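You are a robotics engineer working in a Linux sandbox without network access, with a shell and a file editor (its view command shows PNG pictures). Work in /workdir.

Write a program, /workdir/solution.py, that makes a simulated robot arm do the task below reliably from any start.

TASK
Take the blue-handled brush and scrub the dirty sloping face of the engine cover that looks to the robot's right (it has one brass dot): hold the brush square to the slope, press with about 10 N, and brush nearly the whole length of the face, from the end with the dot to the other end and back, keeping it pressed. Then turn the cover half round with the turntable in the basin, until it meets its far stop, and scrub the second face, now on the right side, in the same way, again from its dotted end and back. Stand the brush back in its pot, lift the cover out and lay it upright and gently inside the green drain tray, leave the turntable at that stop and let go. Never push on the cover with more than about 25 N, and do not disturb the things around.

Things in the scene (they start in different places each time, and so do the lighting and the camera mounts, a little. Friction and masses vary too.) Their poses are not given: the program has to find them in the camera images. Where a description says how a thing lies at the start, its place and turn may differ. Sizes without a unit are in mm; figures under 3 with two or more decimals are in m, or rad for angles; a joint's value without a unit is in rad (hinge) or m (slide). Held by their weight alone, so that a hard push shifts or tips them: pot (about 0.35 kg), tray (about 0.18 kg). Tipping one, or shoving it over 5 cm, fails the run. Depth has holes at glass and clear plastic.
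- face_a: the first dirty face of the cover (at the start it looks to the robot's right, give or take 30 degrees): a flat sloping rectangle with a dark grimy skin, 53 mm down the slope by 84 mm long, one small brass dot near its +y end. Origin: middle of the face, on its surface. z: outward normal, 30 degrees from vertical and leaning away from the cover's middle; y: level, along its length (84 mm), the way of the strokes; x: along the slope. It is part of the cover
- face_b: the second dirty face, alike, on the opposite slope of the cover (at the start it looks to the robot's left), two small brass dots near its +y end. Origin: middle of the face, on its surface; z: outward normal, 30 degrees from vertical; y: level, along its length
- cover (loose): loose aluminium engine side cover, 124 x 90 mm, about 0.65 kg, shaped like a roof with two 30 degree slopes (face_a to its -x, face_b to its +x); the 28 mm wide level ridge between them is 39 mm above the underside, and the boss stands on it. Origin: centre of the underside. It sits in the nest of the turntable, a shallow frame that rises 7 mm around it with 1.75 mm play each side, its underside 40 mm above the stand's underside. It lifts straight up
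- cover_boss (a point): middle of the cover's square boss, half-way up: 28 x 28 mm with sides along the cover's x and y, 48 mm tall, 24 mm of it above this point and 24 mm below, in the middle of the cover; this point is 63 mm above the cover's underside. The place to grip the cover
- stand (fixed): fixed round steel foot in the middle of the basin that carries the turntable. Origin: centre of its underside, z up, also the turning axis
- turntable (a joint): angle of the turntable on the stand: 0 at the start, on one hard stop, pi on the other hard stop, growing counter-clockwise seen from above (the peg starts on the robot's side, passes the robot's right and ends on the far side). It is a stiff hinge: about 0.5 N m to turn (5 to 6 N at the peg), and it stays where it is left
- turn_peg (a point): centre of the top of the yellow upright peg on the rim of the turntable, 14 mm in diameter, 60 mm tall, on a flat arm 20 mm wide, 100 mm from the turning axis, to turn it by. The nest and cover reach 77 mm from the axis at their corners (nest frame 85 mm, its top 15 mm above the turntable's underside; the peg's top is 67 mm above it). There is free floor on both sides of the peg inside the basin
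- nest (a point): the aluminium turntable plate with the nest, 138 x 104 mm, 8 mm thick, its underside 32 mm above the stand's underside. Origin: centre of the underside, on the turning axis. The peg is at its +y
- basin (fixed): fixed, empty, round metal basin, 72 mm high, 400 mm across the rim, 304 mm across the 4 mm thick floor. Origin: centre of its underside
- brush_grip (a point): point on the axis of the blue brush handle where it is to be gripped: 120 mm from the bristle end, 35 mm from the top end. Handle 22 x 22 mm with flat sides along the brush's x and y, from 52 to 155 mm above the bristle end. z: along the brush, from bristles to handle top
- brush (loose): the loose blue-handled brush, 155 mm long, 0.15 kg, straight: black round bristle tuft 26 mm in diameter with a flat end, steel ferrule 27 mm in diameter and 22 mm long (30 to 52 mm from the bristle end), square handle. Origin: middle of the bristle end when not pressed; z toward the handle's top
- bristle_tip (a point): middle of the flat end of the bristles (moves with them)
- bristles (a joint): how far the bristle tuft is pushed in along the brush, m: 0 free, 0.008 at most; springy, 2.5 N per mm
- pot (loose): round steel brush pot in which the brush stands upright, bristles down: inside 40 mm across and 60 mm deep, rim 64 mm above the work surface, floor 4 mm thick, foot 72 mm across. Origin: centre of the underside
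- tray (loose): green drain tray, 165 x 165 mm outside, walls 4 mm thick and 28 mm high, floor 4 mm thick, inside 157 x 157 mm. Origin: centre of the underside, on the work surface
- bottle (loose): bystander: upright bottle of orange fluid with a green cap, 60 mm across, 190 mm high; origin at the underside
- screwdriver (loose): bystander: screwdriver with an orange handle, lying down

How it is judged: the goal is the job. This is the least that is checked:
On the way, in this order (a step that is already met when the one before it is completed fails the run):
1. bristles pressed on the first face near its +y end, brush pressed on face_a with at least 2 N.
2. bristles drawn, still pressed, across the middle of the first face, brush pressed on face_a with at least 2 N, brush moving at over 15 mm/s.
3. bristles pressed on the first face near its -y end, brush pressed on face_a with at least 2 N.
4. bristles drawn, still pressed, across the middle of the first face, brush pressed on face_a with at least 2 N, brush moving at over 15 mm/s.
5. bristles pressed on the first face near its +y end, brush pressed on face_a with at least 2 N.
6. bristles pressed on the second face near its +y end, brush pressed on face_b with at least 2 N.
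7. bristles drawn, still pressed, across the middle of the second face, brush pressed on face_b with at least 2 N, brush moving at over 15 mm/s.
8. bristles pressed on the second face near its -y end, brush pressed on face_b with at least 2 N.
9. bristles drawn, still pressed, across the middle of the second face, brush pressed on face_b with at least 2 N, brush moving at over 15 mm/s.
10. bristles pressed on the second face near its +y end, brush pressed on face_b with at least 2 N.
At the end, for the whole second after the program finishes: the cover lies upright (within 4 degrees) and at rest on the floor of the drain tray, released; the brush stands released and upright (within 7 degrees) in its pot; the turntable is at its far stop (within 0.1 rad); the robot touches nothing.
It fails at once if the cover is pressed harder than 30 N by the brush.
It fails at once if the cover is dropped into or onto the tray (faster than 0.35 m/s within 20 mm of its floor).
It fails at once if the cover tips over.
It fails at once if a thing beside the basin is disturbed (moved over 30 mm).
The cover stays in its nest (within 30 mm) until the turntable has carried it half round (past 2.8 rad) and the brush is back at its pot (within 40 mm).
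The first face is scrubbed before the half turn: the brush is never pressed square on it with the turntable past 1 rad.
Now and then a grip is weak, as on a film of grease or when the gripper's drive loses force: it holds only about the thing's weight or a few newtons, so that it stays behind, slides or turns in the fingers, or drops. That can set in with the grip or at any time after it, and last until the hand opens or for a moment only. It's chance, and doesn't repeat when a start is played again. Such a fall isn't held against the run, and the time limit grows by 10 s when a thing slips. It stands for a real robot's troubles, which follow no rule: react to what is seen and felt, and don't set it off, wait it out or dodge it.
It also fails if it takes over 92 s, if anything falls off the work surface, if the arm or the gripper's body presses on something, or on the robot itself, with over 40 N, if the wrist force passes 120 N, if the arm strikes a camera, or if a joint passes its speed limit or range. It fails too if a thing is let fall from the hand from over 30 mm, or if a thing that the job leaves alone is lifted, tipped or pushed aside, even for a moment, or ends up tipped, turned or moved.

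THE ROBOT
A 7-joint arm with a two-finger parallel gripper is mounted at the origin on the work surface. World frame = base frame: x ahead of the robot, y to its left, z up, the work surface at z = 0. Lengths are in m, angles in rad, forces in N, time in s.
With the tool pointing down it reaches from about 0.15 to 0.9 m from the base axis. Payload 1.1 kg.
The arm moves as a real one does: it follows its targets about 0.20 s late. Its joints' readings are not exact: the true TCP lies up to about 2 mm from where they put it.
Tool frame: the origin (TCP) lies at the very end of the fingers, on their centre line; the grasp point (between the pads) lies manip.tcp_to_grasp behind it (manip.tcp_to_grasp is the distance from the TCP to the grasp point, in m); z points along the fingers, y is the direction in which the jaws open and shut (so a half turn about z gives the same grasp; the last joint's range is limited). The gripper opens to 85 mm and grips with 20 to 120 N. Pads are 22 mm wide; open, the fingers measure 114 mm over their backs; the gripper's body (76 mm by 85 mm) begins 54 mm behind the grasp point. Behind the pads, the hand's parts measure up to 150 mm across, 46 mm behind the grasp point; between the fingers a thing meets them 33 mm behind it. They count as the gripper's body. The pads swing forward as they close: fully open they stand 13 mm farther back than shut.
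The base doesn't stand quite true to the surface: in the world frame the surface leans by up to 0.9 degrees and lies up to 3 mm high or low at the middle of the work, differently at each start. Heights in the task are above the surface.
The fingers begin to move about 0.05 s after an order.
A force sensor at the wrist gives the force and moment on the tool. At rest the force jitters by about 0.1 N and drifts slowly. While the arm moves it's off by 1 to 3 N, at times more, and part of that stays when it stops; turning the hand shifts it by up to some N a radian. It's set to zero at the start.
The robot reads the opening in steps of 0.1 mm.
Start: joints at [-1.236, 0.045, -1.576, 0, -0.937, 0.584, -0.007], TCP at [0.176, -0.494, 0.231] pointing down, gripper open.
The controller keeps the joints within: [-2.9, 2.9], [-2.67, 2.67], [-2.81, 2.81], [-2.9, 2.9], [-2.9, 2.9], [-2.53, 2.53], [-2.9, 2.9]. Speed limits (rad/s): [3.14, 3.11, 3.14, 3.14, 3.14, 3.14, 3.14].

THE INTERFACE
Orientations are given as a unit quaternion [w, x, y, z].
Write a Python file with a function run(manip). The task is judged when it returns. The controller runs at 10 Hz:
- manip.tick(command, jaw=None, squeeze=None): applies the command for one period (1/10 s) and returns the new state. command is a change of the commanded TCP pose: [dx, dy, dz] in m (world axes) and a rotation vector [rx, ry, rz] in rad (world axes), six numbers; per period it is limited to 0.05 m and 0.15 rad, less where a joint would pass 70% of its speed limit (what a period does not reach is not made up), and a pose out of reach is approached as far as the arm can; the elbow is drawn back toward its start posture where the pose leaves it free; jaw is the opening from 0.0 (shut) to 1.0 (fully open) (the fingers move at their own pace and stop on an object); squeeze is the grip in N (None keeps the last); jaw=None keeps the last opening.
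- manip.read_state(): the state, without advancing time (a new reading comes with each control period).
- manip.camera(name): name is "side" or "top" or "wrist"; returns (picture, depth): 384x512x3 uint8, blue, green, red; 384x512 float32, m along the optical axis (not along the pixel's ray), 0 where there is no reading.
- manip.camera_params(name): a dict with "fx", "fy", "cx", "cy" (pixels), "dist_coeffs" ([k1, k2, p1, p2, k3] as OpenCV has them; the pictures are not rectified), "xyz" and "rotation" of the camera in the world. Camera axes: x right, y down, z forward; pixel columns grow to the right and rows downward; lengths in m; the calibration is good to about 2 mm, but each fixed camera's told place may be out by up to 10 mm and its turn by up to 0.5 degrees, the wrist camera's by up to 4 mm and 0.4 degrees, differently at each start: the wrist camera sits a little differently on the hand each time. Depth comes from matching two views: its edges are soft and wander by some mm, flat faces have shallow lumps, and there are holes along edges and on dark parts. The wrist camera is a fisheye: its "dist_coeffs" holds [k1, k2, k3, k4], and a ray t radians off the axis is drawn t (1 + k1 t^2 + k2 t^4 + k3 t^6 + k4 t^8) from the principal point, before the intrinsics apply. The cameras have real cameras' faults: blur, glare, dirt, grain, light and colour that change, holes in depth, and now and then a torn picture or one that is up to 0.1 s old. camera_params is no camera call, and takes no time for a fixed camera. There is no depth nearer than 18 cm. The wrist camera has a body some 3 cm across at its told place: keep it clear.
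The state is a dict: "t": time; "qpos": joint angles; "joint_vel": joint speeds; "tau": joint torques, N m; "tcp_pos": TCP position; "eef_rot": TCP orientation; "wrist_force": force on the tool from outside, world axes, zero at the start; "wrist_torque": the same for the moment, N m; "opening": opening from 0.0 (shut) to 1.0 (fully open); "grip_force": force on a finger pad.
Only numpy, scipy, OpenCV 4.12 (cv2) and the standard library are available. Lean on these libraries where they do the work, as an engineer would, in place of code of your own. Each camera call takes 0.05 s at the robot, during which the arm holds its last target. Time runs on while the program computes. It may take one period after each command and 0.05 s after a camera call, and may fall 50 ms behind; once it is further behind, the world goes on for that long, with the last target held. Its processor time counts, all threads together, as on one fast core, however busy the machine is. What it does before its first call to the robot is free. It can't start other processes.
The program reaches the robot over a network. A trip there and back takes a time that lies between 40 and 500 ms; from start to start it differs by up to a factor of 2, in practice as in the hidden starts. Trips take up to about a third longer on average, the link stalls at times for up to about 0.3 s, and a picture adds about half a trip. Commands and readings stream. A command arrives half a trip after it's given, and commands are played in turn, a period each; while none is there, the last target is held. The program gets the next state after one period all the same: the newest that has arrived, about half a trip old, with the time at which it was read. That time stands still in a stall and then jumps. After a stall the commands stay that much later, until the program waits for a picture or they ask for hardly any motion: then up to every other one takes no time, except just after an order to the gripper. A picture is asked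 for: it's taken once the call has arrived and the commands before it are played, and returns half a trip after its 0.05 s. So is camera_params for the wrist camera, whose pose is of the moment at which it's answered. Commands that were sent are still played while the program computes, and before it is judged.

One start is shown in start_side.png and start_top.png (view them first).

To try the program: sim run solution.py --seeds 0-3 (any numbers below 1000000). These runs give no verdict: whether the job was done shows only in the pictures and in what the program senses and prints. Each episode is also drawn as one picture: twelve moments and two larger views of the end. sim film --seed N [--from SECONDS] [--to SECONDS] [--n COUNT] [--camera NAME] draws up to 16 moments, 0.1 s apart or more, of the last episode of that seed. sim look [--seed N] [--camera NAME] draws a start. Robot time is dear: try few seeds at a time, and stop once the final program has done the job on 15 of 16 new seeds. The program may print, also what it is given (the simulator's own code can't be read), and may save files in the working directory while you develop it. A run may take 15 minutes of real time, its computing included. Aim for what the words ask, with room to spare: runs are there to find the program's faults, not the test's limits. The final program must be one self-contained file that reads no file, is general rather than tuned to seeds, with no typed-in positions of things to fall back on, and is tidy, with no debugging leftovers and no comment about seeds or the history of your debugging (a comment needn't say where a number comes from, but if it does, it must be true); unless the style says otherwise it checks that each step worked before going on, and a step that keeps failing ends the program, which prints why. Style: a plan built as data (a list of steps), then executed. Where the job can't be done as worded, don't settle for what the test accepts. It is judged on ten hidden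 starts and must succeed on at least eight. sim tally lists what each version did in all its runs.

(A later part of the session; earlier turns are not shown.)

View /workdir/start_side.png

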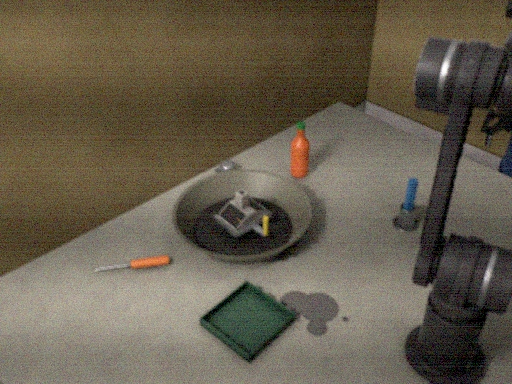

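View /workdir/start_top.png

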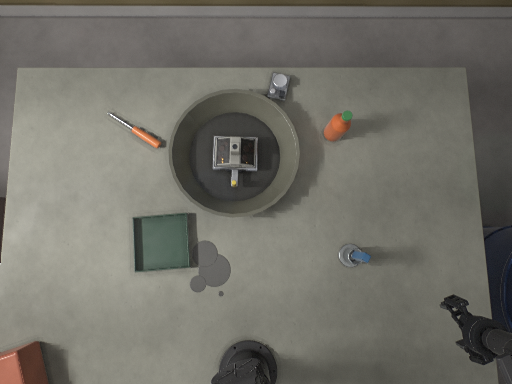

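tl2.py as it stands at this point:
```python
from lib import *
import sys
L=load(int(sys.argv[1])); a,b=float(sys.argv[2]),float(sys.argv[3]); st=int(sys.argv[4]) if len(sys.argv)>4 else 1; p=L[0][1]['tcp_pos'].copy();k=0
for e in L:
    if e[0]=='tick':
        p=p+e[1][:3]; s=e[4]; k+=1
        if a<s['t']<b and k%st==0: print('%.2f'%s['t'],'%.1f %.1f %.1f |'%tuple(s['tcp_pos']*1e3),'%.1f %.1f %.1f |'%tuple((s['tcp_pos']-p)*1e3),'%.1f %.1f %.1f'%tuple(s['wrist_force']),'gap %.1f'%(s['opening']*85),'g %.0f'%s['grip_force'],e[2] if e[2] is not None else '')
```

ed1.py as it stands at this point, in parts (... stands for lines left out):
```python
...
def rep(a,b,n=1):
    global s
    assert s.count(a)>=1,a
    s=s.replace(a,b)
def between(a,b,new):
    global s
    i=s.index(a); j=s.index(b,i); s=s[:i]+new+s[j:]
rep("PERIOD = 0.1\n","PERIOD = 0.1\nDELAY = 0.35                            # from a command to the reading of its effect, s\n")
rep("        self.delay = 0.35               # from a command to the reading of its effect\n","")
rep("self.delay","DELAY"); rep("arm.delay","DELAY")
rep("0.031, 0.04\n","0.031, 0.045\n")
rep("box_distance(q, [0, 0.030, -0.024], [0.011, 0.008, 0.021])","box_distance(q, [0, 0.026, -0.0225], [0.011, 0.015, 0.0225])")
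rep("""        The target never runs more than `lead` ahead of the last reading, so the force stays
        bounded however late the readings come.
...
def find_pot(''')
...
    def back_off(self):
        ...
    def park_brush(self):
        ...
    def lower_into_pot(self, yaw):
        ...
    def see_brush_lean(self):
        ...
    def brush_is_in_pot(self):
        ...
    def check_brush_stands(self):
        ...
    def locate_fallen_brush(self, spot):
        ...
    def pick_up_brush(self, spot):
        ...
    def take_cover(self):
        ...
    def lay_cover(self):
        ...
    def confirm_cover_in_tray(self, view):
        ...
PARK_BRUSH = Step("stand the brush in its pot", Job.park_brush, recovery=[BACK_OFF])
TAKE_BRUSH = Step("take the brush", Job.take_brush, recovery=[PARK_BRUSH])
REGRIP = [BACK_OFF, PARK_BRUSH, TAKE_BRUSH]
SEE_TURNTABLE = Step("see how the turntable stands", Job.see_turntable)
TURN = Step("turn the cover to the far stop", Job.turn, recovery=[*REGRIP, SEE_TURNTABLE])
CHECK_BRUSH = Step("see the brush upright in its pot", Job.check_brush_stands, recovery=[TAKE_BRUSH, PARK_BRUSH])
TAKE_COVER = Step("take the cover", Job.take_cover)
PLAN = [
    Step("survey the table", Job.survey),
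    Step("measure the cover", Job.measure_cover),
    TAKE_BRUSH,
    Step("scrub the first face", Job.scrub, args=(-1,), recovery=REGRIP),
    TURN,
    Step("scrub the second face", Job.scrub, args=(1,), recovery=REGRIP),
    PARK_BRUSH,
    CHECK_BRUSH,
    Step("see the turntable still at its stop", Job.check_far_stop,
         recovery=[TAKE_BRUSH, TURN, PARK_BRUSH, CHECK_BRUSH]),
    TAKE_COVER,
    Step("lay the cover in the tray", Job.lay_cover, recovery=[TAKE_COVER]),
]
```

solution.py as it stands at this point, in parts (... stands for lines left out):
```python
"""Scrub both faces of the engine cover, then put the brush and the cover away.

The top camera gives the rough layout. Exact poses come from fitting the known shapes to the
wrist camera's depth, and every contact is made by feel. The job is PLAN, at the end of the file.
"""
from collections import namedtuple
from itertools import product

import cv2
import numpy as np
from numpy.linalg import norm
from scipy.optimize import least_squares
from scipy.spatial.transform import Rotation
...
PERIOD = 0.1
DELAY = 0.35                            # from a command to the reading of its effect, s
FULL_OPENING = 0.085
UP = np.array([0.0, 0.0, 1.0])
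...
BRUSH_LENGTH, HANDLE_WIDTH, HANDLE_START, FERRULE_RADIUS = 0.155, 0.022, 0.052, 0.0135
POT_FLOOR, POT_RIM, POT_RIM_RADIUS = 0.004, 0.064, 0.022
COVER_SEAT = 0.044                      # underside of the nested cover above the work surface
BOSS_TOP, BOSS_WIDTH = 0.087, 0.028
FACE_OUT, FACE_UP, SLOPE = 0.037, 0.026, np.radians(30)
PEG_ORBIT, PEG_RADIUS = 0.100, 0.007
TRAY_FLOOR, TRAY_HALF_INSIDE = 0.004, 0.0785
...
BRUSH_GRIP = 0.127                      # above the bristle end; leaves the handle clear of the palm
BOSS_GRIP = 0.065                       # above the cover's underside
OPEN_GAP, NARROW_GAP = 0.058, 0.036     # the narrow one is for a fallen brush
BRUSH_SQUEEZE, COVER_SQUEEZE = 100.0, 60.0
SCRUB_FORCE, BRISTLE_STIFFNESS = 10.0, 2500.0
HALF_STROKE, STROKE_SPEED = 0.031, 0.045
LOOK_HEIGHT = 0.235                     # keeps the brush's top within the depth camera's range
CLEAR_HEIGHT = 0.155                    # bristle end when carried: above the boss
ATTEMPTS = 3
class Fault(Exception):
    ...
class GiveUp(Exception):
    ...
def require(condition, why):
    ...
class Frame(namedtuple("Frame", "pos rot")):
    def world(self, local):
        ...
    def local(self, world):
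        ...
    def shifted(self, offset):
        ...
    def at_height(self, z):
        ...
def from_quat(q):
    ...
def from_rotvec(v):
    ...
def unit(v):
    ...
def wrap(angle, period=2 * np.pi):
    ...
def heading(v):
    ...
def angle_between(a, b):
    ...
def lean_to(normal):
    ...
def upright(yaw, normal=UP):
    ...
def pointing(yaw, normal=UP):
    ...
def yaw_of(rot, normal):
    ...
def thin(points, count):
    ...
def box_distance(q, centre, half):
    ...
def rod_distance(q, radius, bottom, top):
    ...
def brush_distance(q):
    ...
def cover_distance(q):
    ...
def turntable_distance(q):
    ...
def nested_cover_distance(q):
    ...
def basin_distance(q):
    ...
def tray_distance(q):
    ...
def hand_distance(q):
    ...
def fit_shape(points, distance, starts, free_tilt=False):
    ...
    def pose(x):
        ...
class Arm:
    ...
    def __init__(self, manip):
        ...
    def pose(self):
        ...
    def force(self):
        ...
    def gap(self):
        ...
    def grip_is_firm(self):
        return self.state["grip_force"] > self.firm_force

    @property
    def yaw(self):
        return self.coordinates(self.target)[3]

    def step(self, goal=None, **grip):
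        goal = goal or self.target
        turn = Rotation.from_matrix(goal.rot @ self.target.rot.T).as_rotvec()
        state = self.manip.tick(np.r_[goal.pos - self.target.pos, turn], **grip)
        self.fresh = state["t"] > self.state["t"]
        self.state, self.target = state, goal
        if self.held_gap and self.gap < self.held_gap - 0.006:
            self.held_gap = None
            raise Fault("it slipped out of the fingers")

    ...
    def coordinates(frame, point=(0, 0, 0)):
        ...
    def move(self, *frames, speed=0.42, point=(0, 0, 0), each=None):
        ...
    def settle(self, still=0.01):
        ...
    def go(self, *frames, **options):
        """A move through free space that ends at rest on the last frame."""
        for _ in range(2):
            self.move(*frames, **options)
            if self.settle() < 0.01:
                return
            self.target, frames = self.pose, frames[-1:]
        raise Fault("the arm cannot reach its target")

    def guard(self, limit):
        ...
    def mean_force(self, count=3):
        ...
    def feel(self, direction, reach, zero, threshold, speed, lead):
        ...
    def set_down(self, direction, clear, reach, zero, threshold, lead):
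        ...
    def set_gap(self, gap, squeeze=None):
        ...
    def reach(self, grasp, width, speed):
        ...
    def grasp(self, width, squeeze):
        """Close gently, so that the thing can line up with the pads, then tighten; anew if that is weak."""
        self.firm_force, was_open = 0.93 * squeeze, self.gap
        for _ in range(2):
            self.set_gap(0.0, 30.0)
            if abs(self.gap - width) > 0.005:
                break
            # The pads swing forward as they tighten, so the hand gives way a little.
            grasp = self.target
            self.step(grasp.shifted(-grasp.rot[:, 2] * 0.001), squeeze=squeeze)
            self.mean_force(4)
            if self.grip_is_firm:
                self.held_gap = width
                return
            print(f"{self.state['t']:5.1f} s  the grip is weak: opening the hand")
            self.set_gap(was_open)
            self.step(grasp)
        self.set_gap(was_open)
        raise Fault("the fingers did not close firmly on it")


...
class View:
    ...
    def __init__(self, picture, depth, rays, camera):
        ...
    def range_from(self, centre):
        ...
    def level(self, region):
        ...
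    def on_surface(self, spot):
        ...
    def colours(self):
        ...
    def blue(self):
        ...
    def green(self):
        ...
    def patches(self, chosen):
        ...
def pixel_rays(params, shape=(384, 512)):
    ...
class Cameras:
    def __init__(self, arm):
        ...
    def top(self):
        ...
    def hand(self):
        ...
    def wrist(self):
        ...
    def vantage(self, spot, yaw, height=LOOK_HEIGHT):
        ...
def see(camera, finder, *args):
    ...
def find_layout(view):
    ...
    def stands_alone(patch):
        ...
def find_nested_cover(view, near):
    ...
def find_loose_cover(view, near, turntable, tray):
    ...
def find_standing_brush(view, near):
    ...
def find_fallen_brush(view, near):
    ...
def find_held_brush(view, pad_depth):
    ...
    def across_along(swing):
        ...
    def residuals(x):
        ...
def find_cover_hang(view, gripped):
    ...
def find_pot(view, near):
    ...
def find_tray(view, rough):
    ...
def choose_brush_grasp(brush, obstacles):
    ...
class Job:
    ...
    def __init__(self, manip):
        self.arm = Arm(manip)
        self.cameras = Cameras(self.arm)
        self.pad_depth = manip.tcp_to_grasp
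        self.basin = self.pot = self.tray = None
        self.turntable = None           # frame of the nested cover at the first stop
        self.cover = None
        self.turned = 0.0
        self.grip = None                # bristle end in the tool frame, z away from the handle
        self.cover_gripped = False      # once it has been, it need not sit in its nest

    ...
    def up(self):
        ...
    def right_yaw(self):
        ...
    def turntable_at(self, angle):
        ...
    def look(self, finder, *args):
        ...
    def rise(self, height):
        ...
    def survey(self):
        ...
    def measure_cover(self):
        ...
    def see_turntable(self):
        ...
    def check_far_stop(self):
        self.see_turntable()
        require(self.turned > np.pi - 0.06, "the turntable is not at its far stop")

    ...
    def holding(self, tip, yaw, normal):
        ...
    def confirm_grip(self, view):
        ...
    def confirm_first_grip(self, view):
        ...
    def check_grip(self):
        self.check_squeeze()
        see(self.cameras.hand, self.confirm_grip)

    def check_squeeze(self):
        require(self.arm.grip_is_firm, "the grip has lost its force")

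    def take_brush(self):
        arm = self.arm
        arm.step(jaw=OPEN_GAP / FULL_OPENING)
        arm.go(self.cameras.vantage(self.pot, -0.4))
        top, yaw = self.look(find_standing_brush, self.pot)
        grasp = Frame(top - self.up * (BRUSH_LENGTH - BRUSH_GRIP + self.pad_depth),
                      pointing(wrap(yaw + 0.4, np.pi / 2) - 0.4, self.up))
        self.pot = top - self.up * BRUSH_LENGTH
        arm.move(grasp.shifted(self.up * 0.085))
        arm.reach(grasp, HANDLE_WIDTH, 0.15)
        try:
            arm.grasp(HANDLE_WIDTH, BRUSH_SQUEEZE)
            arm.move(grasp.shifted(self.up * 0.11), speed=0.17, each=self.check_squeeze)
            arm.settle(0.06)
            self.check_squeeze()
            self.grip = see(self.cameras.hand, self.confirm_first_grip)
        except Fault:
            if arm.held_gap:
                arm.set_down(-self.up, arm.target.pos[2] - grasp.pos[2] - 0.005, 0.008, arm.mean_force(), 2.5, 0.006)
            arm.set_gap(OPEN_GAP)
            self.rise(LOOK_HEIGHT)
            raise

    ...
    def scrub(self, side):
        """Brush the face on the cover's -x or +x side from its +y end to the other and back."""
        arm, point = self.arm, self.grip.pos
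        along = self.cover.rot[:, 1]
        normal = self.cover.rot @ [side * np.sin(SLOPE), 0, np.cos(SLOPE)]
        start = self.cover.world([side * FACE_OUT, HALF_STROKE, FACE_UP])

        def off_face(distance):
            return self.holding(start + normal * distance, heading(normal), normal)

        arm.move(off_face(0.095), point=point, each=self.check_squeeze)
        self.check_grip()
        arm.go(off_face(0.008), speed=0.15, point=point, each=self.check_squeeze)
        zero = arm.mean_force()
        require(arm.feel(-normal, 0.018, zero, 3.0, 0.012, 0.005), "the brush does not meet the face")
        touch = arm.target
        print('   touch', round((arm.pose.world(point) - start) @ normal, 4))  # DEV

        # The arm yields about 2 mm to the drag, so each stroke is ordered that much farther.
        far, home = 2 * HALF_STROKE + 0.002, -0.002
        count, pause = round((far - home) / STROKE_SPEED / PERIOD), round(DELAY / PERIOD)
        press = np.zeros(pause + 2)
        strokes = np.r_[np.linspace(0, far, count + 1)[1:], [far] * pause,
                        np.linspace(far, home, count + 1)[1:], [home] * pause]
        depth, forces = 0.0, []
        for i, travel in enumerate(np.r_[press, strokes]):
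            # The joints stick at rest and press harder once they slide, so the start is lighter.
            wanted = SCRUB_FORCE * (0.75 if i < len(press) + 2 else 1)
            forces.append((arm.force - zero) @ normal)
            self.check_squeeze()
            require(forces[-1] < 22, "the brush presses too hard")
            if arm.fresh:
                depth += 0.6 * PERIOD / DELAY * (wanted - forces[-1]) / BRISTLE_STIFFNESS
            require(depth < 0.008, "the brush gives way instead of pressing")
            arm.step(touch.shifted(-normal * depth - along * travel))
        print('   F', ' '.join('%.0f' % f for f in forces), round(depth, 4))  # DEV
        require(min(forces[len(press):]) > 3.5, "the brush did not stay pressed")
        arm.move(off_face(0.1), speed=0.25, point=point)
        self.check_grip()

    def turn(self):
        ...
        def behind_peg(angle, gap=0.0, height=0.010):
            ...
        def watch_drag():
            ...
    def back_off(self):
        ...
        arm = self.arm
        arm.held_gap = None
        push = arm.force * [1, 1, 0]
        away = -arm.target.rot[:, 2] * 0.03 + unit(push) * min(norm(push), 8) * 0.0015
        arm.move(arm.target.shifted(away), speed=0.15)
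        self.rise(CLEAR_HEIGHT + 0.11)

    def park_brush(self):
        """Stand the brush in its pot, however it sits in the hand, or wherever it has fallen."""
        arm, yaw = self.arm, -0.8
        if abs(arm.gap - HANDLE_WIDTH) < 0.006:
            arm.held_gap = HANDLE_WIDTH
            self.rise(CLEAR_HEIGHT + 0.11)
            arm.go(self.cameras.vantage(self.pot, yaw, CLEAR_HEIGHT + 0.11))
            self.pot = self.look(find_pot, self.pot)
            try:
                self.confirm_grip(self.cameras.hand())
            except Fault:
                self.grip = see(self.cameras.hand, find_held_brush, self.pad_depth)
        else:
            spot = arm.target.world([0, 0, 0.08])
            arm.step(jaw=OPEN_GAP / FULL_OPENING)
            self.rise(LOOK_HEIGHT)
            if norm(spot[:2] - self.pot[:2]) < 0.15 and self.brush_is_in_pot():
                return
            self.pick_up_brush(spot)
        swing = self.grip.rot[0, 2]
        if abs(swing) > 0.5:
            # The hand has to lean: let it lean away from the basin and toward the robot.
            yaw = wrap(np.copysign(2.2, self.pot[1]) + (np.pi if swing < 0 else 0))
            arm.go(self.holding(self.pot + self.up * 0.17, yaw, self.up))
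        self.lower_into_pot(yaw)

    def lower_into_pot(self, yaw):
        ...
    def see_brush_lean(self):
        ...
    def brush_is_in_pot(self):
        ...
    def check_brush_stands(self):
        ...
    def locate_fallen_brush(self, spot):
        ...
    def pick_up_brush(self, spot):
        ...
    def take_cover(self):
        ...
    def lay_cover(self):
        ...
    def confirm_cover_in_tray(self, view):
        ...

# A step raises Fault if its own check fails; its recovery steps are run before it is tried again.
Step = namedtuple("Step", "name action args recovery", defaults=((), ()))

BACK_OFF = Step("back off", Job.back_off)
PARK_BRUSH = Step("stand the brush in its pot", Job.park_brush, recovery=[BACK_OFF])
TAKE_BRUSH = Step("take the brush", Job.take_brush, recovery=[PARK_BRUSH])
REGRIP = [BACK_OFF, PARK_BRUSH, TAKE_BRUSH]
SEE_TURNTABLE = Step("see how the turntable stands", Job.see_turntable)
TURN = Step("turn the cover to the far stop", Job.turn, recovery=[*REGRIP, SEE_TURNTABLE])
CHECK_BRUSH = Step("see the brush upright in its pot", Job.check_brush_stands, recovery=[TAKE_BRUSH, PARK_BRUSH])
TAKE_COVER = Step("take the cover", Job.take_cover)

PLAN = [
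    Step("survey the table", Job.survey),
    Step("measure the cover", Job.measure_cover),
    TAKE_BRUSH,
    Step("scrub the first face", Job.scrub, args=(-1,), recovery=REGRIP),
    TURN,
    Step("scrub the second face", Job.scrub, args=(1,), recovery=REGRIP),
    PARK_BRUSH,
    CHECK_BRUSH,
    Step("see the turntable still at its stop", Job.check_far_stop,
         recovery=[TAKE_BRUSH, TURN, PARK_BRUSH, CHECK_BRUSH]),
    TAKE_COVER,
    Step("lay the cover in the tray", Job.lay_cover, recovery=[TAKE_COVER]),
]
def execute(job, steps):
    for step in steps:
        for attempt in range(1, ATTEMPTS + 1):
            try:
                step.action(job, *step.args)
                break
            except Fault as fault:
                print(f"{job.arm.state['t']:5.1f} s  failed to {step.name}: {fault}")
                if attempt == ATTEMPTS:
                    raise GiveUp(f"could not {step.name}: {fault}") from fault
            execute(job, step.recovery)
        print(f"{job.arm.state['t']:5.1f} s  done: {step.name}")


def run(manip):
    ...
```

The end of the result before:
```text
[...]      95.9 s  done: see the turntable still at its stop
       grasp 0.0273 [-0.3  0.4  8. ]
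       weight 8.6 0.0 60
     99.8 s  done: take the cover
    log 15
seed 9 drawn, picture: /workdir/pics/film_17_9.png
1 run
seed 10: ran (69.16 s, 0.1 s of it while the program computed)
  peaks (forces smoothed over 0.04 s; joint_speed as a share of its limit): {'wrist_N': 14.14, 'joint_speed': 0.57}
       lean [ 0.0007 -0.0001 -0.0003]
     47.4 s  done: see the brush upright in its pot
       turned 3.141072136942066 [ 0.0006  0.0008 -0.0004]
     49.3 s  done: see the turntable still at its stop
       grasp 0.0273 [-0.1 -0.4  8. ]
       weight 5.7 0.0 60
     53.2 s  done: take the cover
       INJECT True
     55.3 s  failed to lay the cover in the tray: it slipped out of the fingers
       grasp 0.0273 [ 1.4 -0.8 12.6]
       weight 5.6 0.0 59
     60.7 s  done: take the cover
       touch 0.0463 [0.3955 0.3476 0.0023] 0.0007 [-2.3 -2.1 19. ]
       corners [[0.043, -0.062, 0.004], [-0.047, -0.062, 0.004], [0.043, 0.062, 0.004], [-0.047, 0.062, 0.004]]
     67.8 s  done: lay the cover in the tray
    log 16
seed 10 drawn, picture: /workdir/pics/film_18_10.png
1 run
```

```bash
cd /workdir; python3 tl2.py 15 7 34 3 | cut -c1-100; sim film --seed 10 --from 54 --to 62 --n 8 --camera top
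```

```text
7.17 407.4 283.9 235.6 | -5.6 1.2 3.1 | -0.3 -0.0 -0.3 gap 58.0 g 0 
7.47 420.9 281.3 229.4 | -35.9 11.7 17.5 | -1.0 0.1 -0.1 gap 58.0 g 0 
7.78 465.7 267.2 208.0 | -23.9 7.5 11.4 | -0.2 -0.1 -0.3 gap 58.0 g 0 
8.07 487.8 260.4 193.8 | -1.6 0.6 25.5 | 0.2 -0.2 -0.0 gap 58.0 g 0 
8.37 489.8 259.9 160.8 | 0.9 0.2 35.0 | -0.0 -0.2 -0.4 gap 58.0 g 0 
8.67 488.6 259.1 122.1 | -0.2 -0.6 10.5 | 0.1 -0.0 -0.7 gap 58.0 g 0 
8.97 489.1 259.4 113.2 | 0.3 -0.3 1.6 | 0.0 -0.0 -0.4 gap 58.0 g 0 
9.28 489.0 259.4 112.5 | 0.2 -0.3 0.9 | -0.1 0.1 -0.2 gap 28.6 g 0 
9.57 489.0 259.4 112.4 | 0.2 -0.3 -0.2 | -0.2 -0.4 0.7 gap 20.8 g 101 
9.88 489.0 259.4 112.4 | 0.2 -0.3 -0.2 | 0.0 -0.2 0.6 gap 20.8 g 101 
10.18 487.3 258.5 114.2 | -1.8 -1.2 -29.5 | -0.3 -0.1 -2.6 gap 20.8 g 101 
10.47 489.6 259.5 155.2 | 0.0 -0.3 -35.3 | -0.3 -0.1 -2.3 gap 20.8 g 101 
10.77 490.3 259.7 200.0 | 0.5 -0.1 -21.5 | -0.3 -0.5 -1.0 gap 20.8 g 101 
11.07 490.1 259.5 220.7 | 0.2 -0.3 -0.9 | -0.5 -0.1 -1.7 gap 20.8 g 101 
11.48 495.5 247.1 225.4 | -21.9 70.8 -2.9 | -0.4 0.7 -0.8 gap 20.8 g 101 
11.79 528.1 147.2 233.2 | -30.4 95.9 -3.5 | -0.9 1.1 -1.7 gap 20.8 g 101 
12.08 568.2 27.3 242.5 | -18.0 60.2 -1.7 | -0.4 0.1 -2.3 gap 20.8 g 101 
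12.38 585.6 -32.8 251.8 | -2.9 7.5 -14.5 | 0.2 -0.1 -2.1 gap 20.8 g 102 
12.68 588.9 -39.7 268.8 | 0.1 1.7 -0.7 | -0.1 -0.3 -1.5 gap 20.8 g 102 
12.99 588.8 -41.3 269.9 | -0.1 0.0 0.5 | -0.2 -0.7 -1.8 gap 20.8 g 102 
13.28 588.6 -40.7 270.1 | 15.8 -34.7 1.0 | 0.2 -1.5 -1.2 gap 20.8 g 102 
13.58 563.5 18.8 269.2 | 38.8 -81.3 1.5 | -0.1 0.1 -2.4 gap 20.8 g 102 
13.89 515.4 125.7 268.9 | 38.7 -80.4 2.5 | -0.2 -0.6 -1.2 gap 20.8 g 102 
14.19 466.5 230.9 267.1 | 32.6 -69.5 1.9 | 0.1 0.6 -1.5 gap 20.8 g 102 
14.49 429.7 302.7 265.4 | 1.0 -9.4 0.4 | -0.8 1.0 -1.9 gap 20.8 g 102 
14.79 428.7 310.2 265.7 | 0.0 -1.9 0.7 | -0.0 -0.1 -1.7 gap 20.8 g 102 
15.44 435.2 306.1 262.3 | -32.1 30.2 28.9 | -1.0 0.3 -1.8 gap 20.8 g 102 
15.75 475.9 269.0 230.8 | -10.7 11.3 16.7 | 0.0 -0.6 -1.5 gap 20.8 g 102 
16.04 486.6 258.4 210.7 | 0.2 0.8 20.8 | -0.3 -0.3 -1.5 gap 20.8 g 102 
16.34 485.9 257.5 189.9 | -0.5 -0.2 3.4 | -0.0 -0.3 -1.9 gap 20.8 g 102 
16.64 486.6 257.4 187.7 | 0.2 -0.3 1.2 | -0.4 -0.3 -1.9 gap 20.8 g 102 
16.94 486.7 257.4 186.7 | 0.4 -0.3 8.2 | -0.0 -0.3 -1.6 gap 20.8 g 102 
17.24 486.3 257.1 178.0 | 0.1 -0.5 7.3 | 0.0 -0.1 -2.0 gap 20.8 g 102 
17.55 486.2 257.2 170.0 | 0.1 -0.4 10.5 | -0.2 -0.3 -1.2 gap 20.8 g 102 
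17.85 486.1 257.0 154.9 | 0.1 -0.6 12.6 | 0.2 -0.2 -2.2 gap 20.8 g 102 
18.14 486.2 257.0 138.4 | 0.4 -0.6 14.4 | -0.9 -0.3 -1.8 gap 20.8 g 102 
18.44 485.7 256.8 125.3 | -0.0 -0.8 2.6 | -0.2 -0.2 -1.7 gap 20.8 g 102 
18.74 486.1 257.0 122.8 | 0.4 -0.6 3.7 | -0.1 0.0 -1.5 gap 20.8 g 102 
19.04 486.0 256.9 119.0 | 0.3 -0.7 3.6 | -0.2 -0.3 -1.6 gap 20.8 g 102 
19.34 486.0 257.0 115.9 | 0.3 -0.6 -0.9 | -0.2 -0.3 2.9 gap 20.8 g 102 
19.65 485.9 257.1 115.5 | 0.3 -0.5 -1.3 | -0.1 -0.1 -0.6 gap 50.1 g 0 
19.94 485.9 257.3 115.5 | -0.1 -0.1 -7.5 | -0.0 0.0 -0.1 gap 58.0 g 0 
20.24 485.0 257.1 132.1 | -2.8 1.1 -40.5 | 0.7 -0.1 -1.3 gap 58.0 g 0 
20.55 488.3 257.3 186.0 | 0.1 1.6 -24.0 | -0.4 0.0 0.2 gap 58.0 g 0 
20.84 487.5 255.9 209.2 | 18.6 -6.3 -7.1 | 0.5 -0.1 -0.7 gap 58.0 g 0 
21.15 454.8 266.3 223.6 | 37.3 -13.0 -9.3 | -0.2 0.0 -0.9 gap 58.0 g 0 
21.44 417.3 279.5 236.7 | 6.2 -1.9 1.7 | -1.0 0.2 -0.0 gap 58.0 g 0 
21.74 411.9 280.5 235.6 | 0.7 -0.9 0.6 | -0.3 -0.1 -0.4 gap 58.0 g 0 
22.16 414.2 278.5 233.0 | -35.2 9.5 17.3 | -1.0 0.1 0.4 gap 58.0 g 0 
22.47 458.4 263.6 209.9 | -29.3 7.1 13.4 | 0.2 -0.2 0.1 gap 58.0 g 0 
22.76 484.2 255.4 193.4 | -3.2 -1.0 25.2 | -0.1 -0.6 0.2 gap 58.0 g 0 
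23.07 487.8 256.4 159.6 | 0.9 0.0 33.9 | 0.0 -1.0 0.3 gap 58.0 g 0 
23.37 486.6 255.8 121.3 | -0.2 -0.6 9.8 | 0.2 -0.1 -0.8 gap 58.0 g 0 
23.66 487.2 256.1 113.1 | 0.3 -0.3 1.6 | -0.2 -0.2 -0.3 gap 58.0 g 0 
23.97 487.1 256.1 112.5 | 0.2 -0.3 0.9 | -0.2 -0.3 -0.5 gap 28.6 g 0 
24.26 487.0 256.0 112.3 | 0.2 -0.3 -0.2 | 0.0 -0.6 0.7 gap 20.8 g 101 
24.57 487.0 256.0 112.3 | 0.2 -0.3 -0.2 | -0.1 -0.4 0.8 gap 20.8 g 101 
24.82 486.5 255.8 112.7 | -0.7 -0.6 -30.9 | 0.3 0.3 -1.5 gap 20.8 g 101 
25.16 487.6 256.1 153.8 | -0.0 -0.3 -36.6 | 0.4 1.0 -1.5 gap 20.8 g 101 
25.46 488.4 256.4 200.0 | 0.5 -0.1 -21.6 | 0.0 -0.1 -0.7 gap 20.8 g 101 
25.76 488.2 256.2 220.5 | 0.2 -0.3 -1.0 | -0.1 -0.3 -1.4 gap 20.8 g 101 
26.19 494.1 242.5 225.5 | -21.6 68.8 -2.8 | -0.4 1.7 -1.6 gap 20.8 g 101 
26.49 526.5 144.8 233.3 | -30.9 95.2 -3.4 | -0.4 0.0 -1.0 gap 20.8 g 101 
26.78 567.2 25.9 242.6 | -31.8 99.8 -0.5 | -0.9 -0.8 -2.6 gap 20.8 g 101 
27.09 608.7 -100.1 249.7 | -27.0 83.0 2.7 | 1.0 -0.4 -2.2 gap 20.8 g 101 
27.51 638.1 -194.4 249.2 | -0.4 -4.8 14.3 | -0.2 -0.8 -1.3 gap 20.8 g 101 
27.82 637.0 -184.9 225.2 | 3.9 -16.3 27.9 | -0.5 -0.2 -2.0 gap 20.8 g 101 
28.11 632.1 -163.7 190.1 | 2.6 -9.3 18.0 | -1.0 -0.5 -2.0 gap 20.8 g 101 
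28.41 629.8 -155.1 174.2 | 0.3 -0.7 2.0 | 0.2 -0.0 -1.5 gap 20.8 g 101 
28.72 629.8 -155.0 173.1 | 0.3 -0.6 1.0 | -0.1 -0.0 -1.8 gap 20.8 g 101 
29.01 629.6 -154.4 172.1 | 0.5 -1.7 3.0 | -0.3 -0.4 -1.9 gap 20.8 g 101 
29.31 629.1 -152.7 169.1 | 0.4 -1.8 3.1 | -0.4 -0.2 -1.8 gap 20.8 g 101 
29.61 628.6 -151.1 166.1 | 0.5 -1.9 3.2 | -0.1 -1.3 -0.1 gap 20.8 g 101 
29.91 628.6 -149.9 163.9 | 0.6 -1.4 2.4 | 0.3 -2.4 3.8 gap 20.8 g 102 
30.21 628.5 -149.4 163.0 | 0.5 -1.0 1.6 | 0.2 -3.7 5.9 gap 20.8 g 102 
30.52 630.8 -148.7 163.4 | -9.6 -3.2 2.1 | -0.8 -4.0 4.7 gap 20.8 g 102 
30.82 642.7 -146.6 162.3 | -10.1 -4.4 1.6 | 0.3 -4.5 6.0 gap 20.8 g 102 
31.12 655.3 -143.7 161.9 | -10.0 -4.4 1.4 | -0.3 -5.1 6.3 gap 20.8 g 102 
31.42 667.8 -140.7 161.7 | -9.9 -4.5 1.5 | -1.0 -5.2 6.6 gap 20.8 g 102 
31.71 679.9 -137.8 161.5 | -10.2 -4.6 1.6 | -0.6 -5.2 6.3 gap 20.8 g 102 
32.01 689.2 -135.5 161.2 | -1.0 -2.4 1.4 | 0.0 -5.6 6.9 gap 20.8 g 103 
32.31 689.1 -135.1 160.8 | 11.8 1.1 0.8 | 2.9 -5.8 7.4 gap 20.8 g 103 
32.61 679.9 -136.5 161.3 | 15.5 2.8 1.0 | 2.5 -5.1 8.1 gap 20.8 g 103 
32.91 667.3 -139.0 161.9 | 15.7 3.5 1.2 | 3.0 -5.2 7.1 gap 20.8 g 103 
33.22 654.1 -142.3 162.1 | 15.3 3.3 1.2 | 2.9 -5.2 7.2 gap 20.8 g 103 
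33.52 641.3 -145.4 162.3 | 15.3 3.3 1.1 | 2.5 -5.3 7.4 gap 20.8 g 103 
33.81 632.1 -147.7 162.5 | 6.1 1.1 1.3 | 2.3 -5.1 7.0 gap 20.8 g 103 
picture: /workdir/pics/part_3_10.png
```

```bash
cd /workdir; cat > ed7.py <<'E'
exec(open('ed1.py').read().split('rep("PERIOD')[0])
s=''.join(l for l in s.splitlines(True) if '# DEV' not in l)
rep("        self.cover_gripped = False ","        self.force_dipped = False       # the pad force, not a movement of the brush, stopped the work\n        self.cover_gripped = False ")
rep("""        require(self.arm.grip_is_firm, "the grip has lost its force")
""","""        self.force_dipped = not self.arm.grip_is_firm
        require(not self.force_dipped, "the grip has lost its force")
""")
rep("""    def take_brush(self):
        arm = self.arm
""","""    def take_brush(self):
        arm = self.arm
        if arm.held_gap:
            return
""")
rep("    def park_brush(self):",'''    def give_up_doubtful_grip(self):
        """Put the brush down, unless only the pad force dipped, is back, and the brush has not moved."""
        if self.force_dipped:
            with suppress(Fault):
                self.check_grip()
                self.arm.held_gap = HANDLE_WIDTH
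                return
        self.force_dipped = False
        self.park_brush()

    def park_brush(self):''')
rep("REGRIP = [BACK_OFF, PARK_BRUSH, TAKE_BRUSH]",'REGRIP = [BACK_OFF, Step("give up a doubtful grip", Job.give_up_doubtful_grip, recovery=[BACK_OFF]), TAKE_BRUSH]')
rep("from itertools","from contextlib import suppress\nfrom itertools")
rep("""    for _ in range(2):
        try:
            return finder(camera(), *args)
        except Fault:
            continue
""","""    for _ in range(2):
        with suppress(Fault):
            return finder(camera(), *args)
""")
rep("depth, forces = 0.0, []","depth, forces, places = 0.0, [], []")
rep("""            self.check_squeeze()
            require(forces[-1] < 22""","""            places.append((arm.pose.world(point) - self.cover.pos) @ along)
            self.check_squeeze()
            require(forces[-1] < 22""")
rep("""        require(min(forces[len(press):]) > 3.5, "the brush did not stay pressed")
""","""        forces = forces[len(press):]
        arm.report(f"pressed with {min(forces):.0f} to {max(forces):.0f} N (mean {np.mean(forces):.1f}), bristles at "
                   f"{1e3 * places[0]:+.0f}, {1e3 * min(places):+.0f}, {1e3 * places[-1]:+.0f} mm along the face")
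        require(min(forces) > 3.5, "the brush did not stay pressed")
        require(min(places[0], -min(places), places[-1]) > HALF_STROKE - 0.007, "the strokes fell short")
""")
rep("    def step(self, goal=None","""    def report(self, text):
        print(f"{self.state['t']:5.1f} s  {text}")

    def step(self, goal=None""")
rep("""print(f"{self.state['t']:5.1f} s  the grip is weak: opening the hand")""",'self.report("the grip is weak: opening the hand")')
rep("""print(f"{job.arm.state['t']:5.1f} s  failed to""",'job.arm.report(f"failed to')
rep("""print(f"{job.arm.state['t']:5.1f} s  done:""",'job.arm.report(f"done:')
rep("""        require(self.turned > np.pi - 0.06""","""        self.arm.report(f"the turntable stands at {self.turned:.2f} rad")
        require(self.turned > np.pi - 0.06""")
open('solution.py','w').write(s)
E
cp solution.py dev_old.py; python3 ed7.py; (cat solution.py; cat <<'E'

def run(m):
    j=Job(m); t=m.read_state()['t']; out=[]
    for i in range(2):
        v=j.cameras.top()
        try:
            b,p,tr,y=find_layout(v); bl=v.blue()&(v.range_from(p)<.04); gr=v.green()&(v.range_from(tr)<.07)
            out.append('%s %s %s %.2f blue %d green %.2f'%(b.round(3),p.round(3),tr.round(3),wrap(y,np.pi/2),bl.sum(),gr.sum()/(v.range_from(tr)<.07).sum()))
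        except Fault as f: out.append('FAIL %s'%f)
    print(out[0],'|',out[1], 'dt %.2f'%((m.tick([0]*6)['t']-t)))
E
) > ps.py; sim run ps.py --seeds 100-129 | grep -v "peaks\|printed\|drawn\|^seed"
```

View /workdir/pics/part_3_10.png

```text
    [ 0.64  -0.005] [ 0.443 -0.262] [0.431 0.233] 0.02 blue 108 green 0.99 | [ 0.64  -0.005] [ 0.443 -0.259] [0.432 0.234] -0.02 blue 97 green 0.99 dt 0.36
    FAIL the green patch is not the size of the tray | FAIL the green patch is not the size of the tray dt 0.33
    FAIL the green patch is not the size of the tray | FAIL the green patch is not the size of the tray dt 0.42
    [ 0.525 -0.09 ] [0.524 0.378] [ 0.551 -0.385] 0.09 blue 78 green 1.00 | [ 0.525 -0.09 ] [0.524 0.379] [ 0.55  -0.381] 0.08 blue 89 green 1.00 dt 0.41
    [ 0.565 -0.015] [0.387 0.281] [ 0.473 -0.327] 0.04 blue 107 green 1.00 | [ 0.56  -0.015] [0.389 0.28 ] [ 0.473 -0.328] 0.02 blue 107 green 1.00 dt 0.33
    [0.63 0.07] [0.467 0.446] [ 0.378 -0.432] 0.17 blue 31 green 1.00 | [0.63 0.07] [0.467 0.446] [ 0.379 -0.432] 0.17 blue 30 green 1.00 dt 0.36
    [0.675 0.075] [0.484 0.391] [ 0.462 -0.342] 0.10 blue 116 green 1.00 | [0.675 0.075] [0.487 0.391] [ 0.461 -0.341] 0.12 blue 107 green 1.00 dt 0.34
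    [ 0.575 -0.075] [ 0.354 -0.383] [0.383 0.268] 0.24 blue 148 green 1.00 | [ 0.575 -0.075] [ 0.354 -0.382] [0.383 0.267] 0.24 blue 127 green 1.00 dt 0.40
    [ 0.605 -0.085] [0.315 0.327] [ 0.529 -0.471] 0.21 blue 41 green 1.00 | [ 0.605 -0.085] [0.317 0.327] [ 0.528 -0.469] 0.23 blue 47 green 1.00 dt 0.42
    [0.55 0.1 ] [0.379 0.34 ] [ 0.544 -0.469] 0.10 blue 57 green 1.00 | [0.55 0.1 ] [0.379 0.338] [ 0.545 -0.469] 0.08 blue 50 green 0.99 dt 0.38
    FAIL the green patch is not the size of the tray | FAIL the green patch is not the size of the tray dt 0.35
    [ 0.57  -0.025] [0.39  0.416] [ 0.338 -0.3  ] -0.27 blue 105 green 1.00 | [ 0.57  -0.025] [0.39  0.416] [ 0.337 -0.301] -0.26 blue 112 green 1.00 dt 0.43
    [0.5  0.09] [0.524 0.481] [ 0.522 -0.349] 0.18 blue 117 green 0.97 | [0.5  0.09] [0.522 0.478] [ 0.521 -0.347] 0.17 blue 102 green 0.97 dt 0.34
    [0.58 0.  ] [0.37  0.337] [ 0.381 -0.374] 0.24 blue 84 green 1.00 | [0.58 0.  ] [0.37  0.338] [ 0.38  -0.373] 0.25 blue 97 green 1.00 dt 0.33
    [0.54 0.01] [0.333 0.346] [ 0.335 -0.382] -0.05 blue 123 green 1.00 | [0.54 0.01] [0.332 0.347] [ 0.335 -0.382] -0.06 blue 127 green 1.00 dt 0.32
    FAIL no tray in view | FAIL no tray in view dt 0.36
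    FAIL no tray in view | FAIL no tray in view dt 0.38
    [0.66  0.025] [0.549 0.238] [ 0.354 -0.277] -0.24 blue 63 green 0.90 | [0.66  0.025] [0.549 0.239] [ 0.356 -0.276] -0.24 blue 61 green 0.91 dt 0.34
    [ 0.695 -0.01 ] [ 0.538 -0.33 ] [0.3  0.28] 0.09 blue 105 green 0.43 | FAIL the green patch is not the size of the tray dt 0.32
    FAIL no tray in view | FAIL no tray in view dt 0.37
    [ 0.565 -0.11 ] [ 0.345 -0.361] [0.414 0.231] 0.25 blue 140 green 0.65 | [ 0.56 -0.11] [ 0.347 -0.362] [0.413 0.233] 0.20 blue 127 green 0.63 dt 0.32
    [ 0.57 -0.07] [0.553 0.385] [ 0.516 -0.461] -0.30 blue 31 green 0.80 | [ 0.57 -0.07] [0.552 0.387] [ 0.517 -0.462] -0.28 blue 41 green 0.86 dt 0.39
    [ 0.645 -0.085] [0.365 0.28 ] [ 0.426 -0.399] -0.25 blue 49 green 1.00 | [ 0.645 -0.085] [0.368 0.278] [ 0.426 -0.399] -0.26 blue 37 green 1.00 dt 0.36
    [ 0.55 -0.01] [ 0.484 -0.412] [0.539 0.369] 0.01 blue 155 green 0.82 | [ 0.55 -0.01] [ 0.485 -0.414] [0.54  0.369] 0.03 blue 161 green 0.84 dt 0.36
    [ 0.6  -0.01] [0.548 0.412] [ 0.523 -0.436] -0.28 blue 80 green 1.00 | [ 0.6  -0.01] [0.549 0.412] [ 0.523 -0.435] -0.28 blue 64 green 1.00 dt 0.32
    FAIL the green patch is not the size of the tray | FAIL no tray in view dt 0.36
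    [0.62  0.065] [0.332 0.351] [ 0.38  -0.327] 0.12 blue 37 green 1.00 | [0.62  0.065] [0.332 0.355] [ 0.38  -0.327] 0.12 blue 41 green 1.00 dt 0.32
    FAIL the green patch is not the size of the tray | FAIL the green patch is not the size of the tray dt 0.32
    [ 0.695 -0.1  ] [0.504 0.374] [ 0.377 -0.25 ] -0.28 blue 68 green 1.00 | [ 0.695 -0.1  ] [0.501 0.373] [ 0.377 -0.249] -0.27 blue 87 green 1.00 dt 0.38
    [ 0.57 -0.09] [0.534 0.287] [ 0.505 -0.418] 0.11 blue 31 green 1.00 | [ 0.57 -0.09] [0.537 0.287] [ 0.505 -0.418] 0.11 blue 32 green 1.00 dt 0.34
30 run
```

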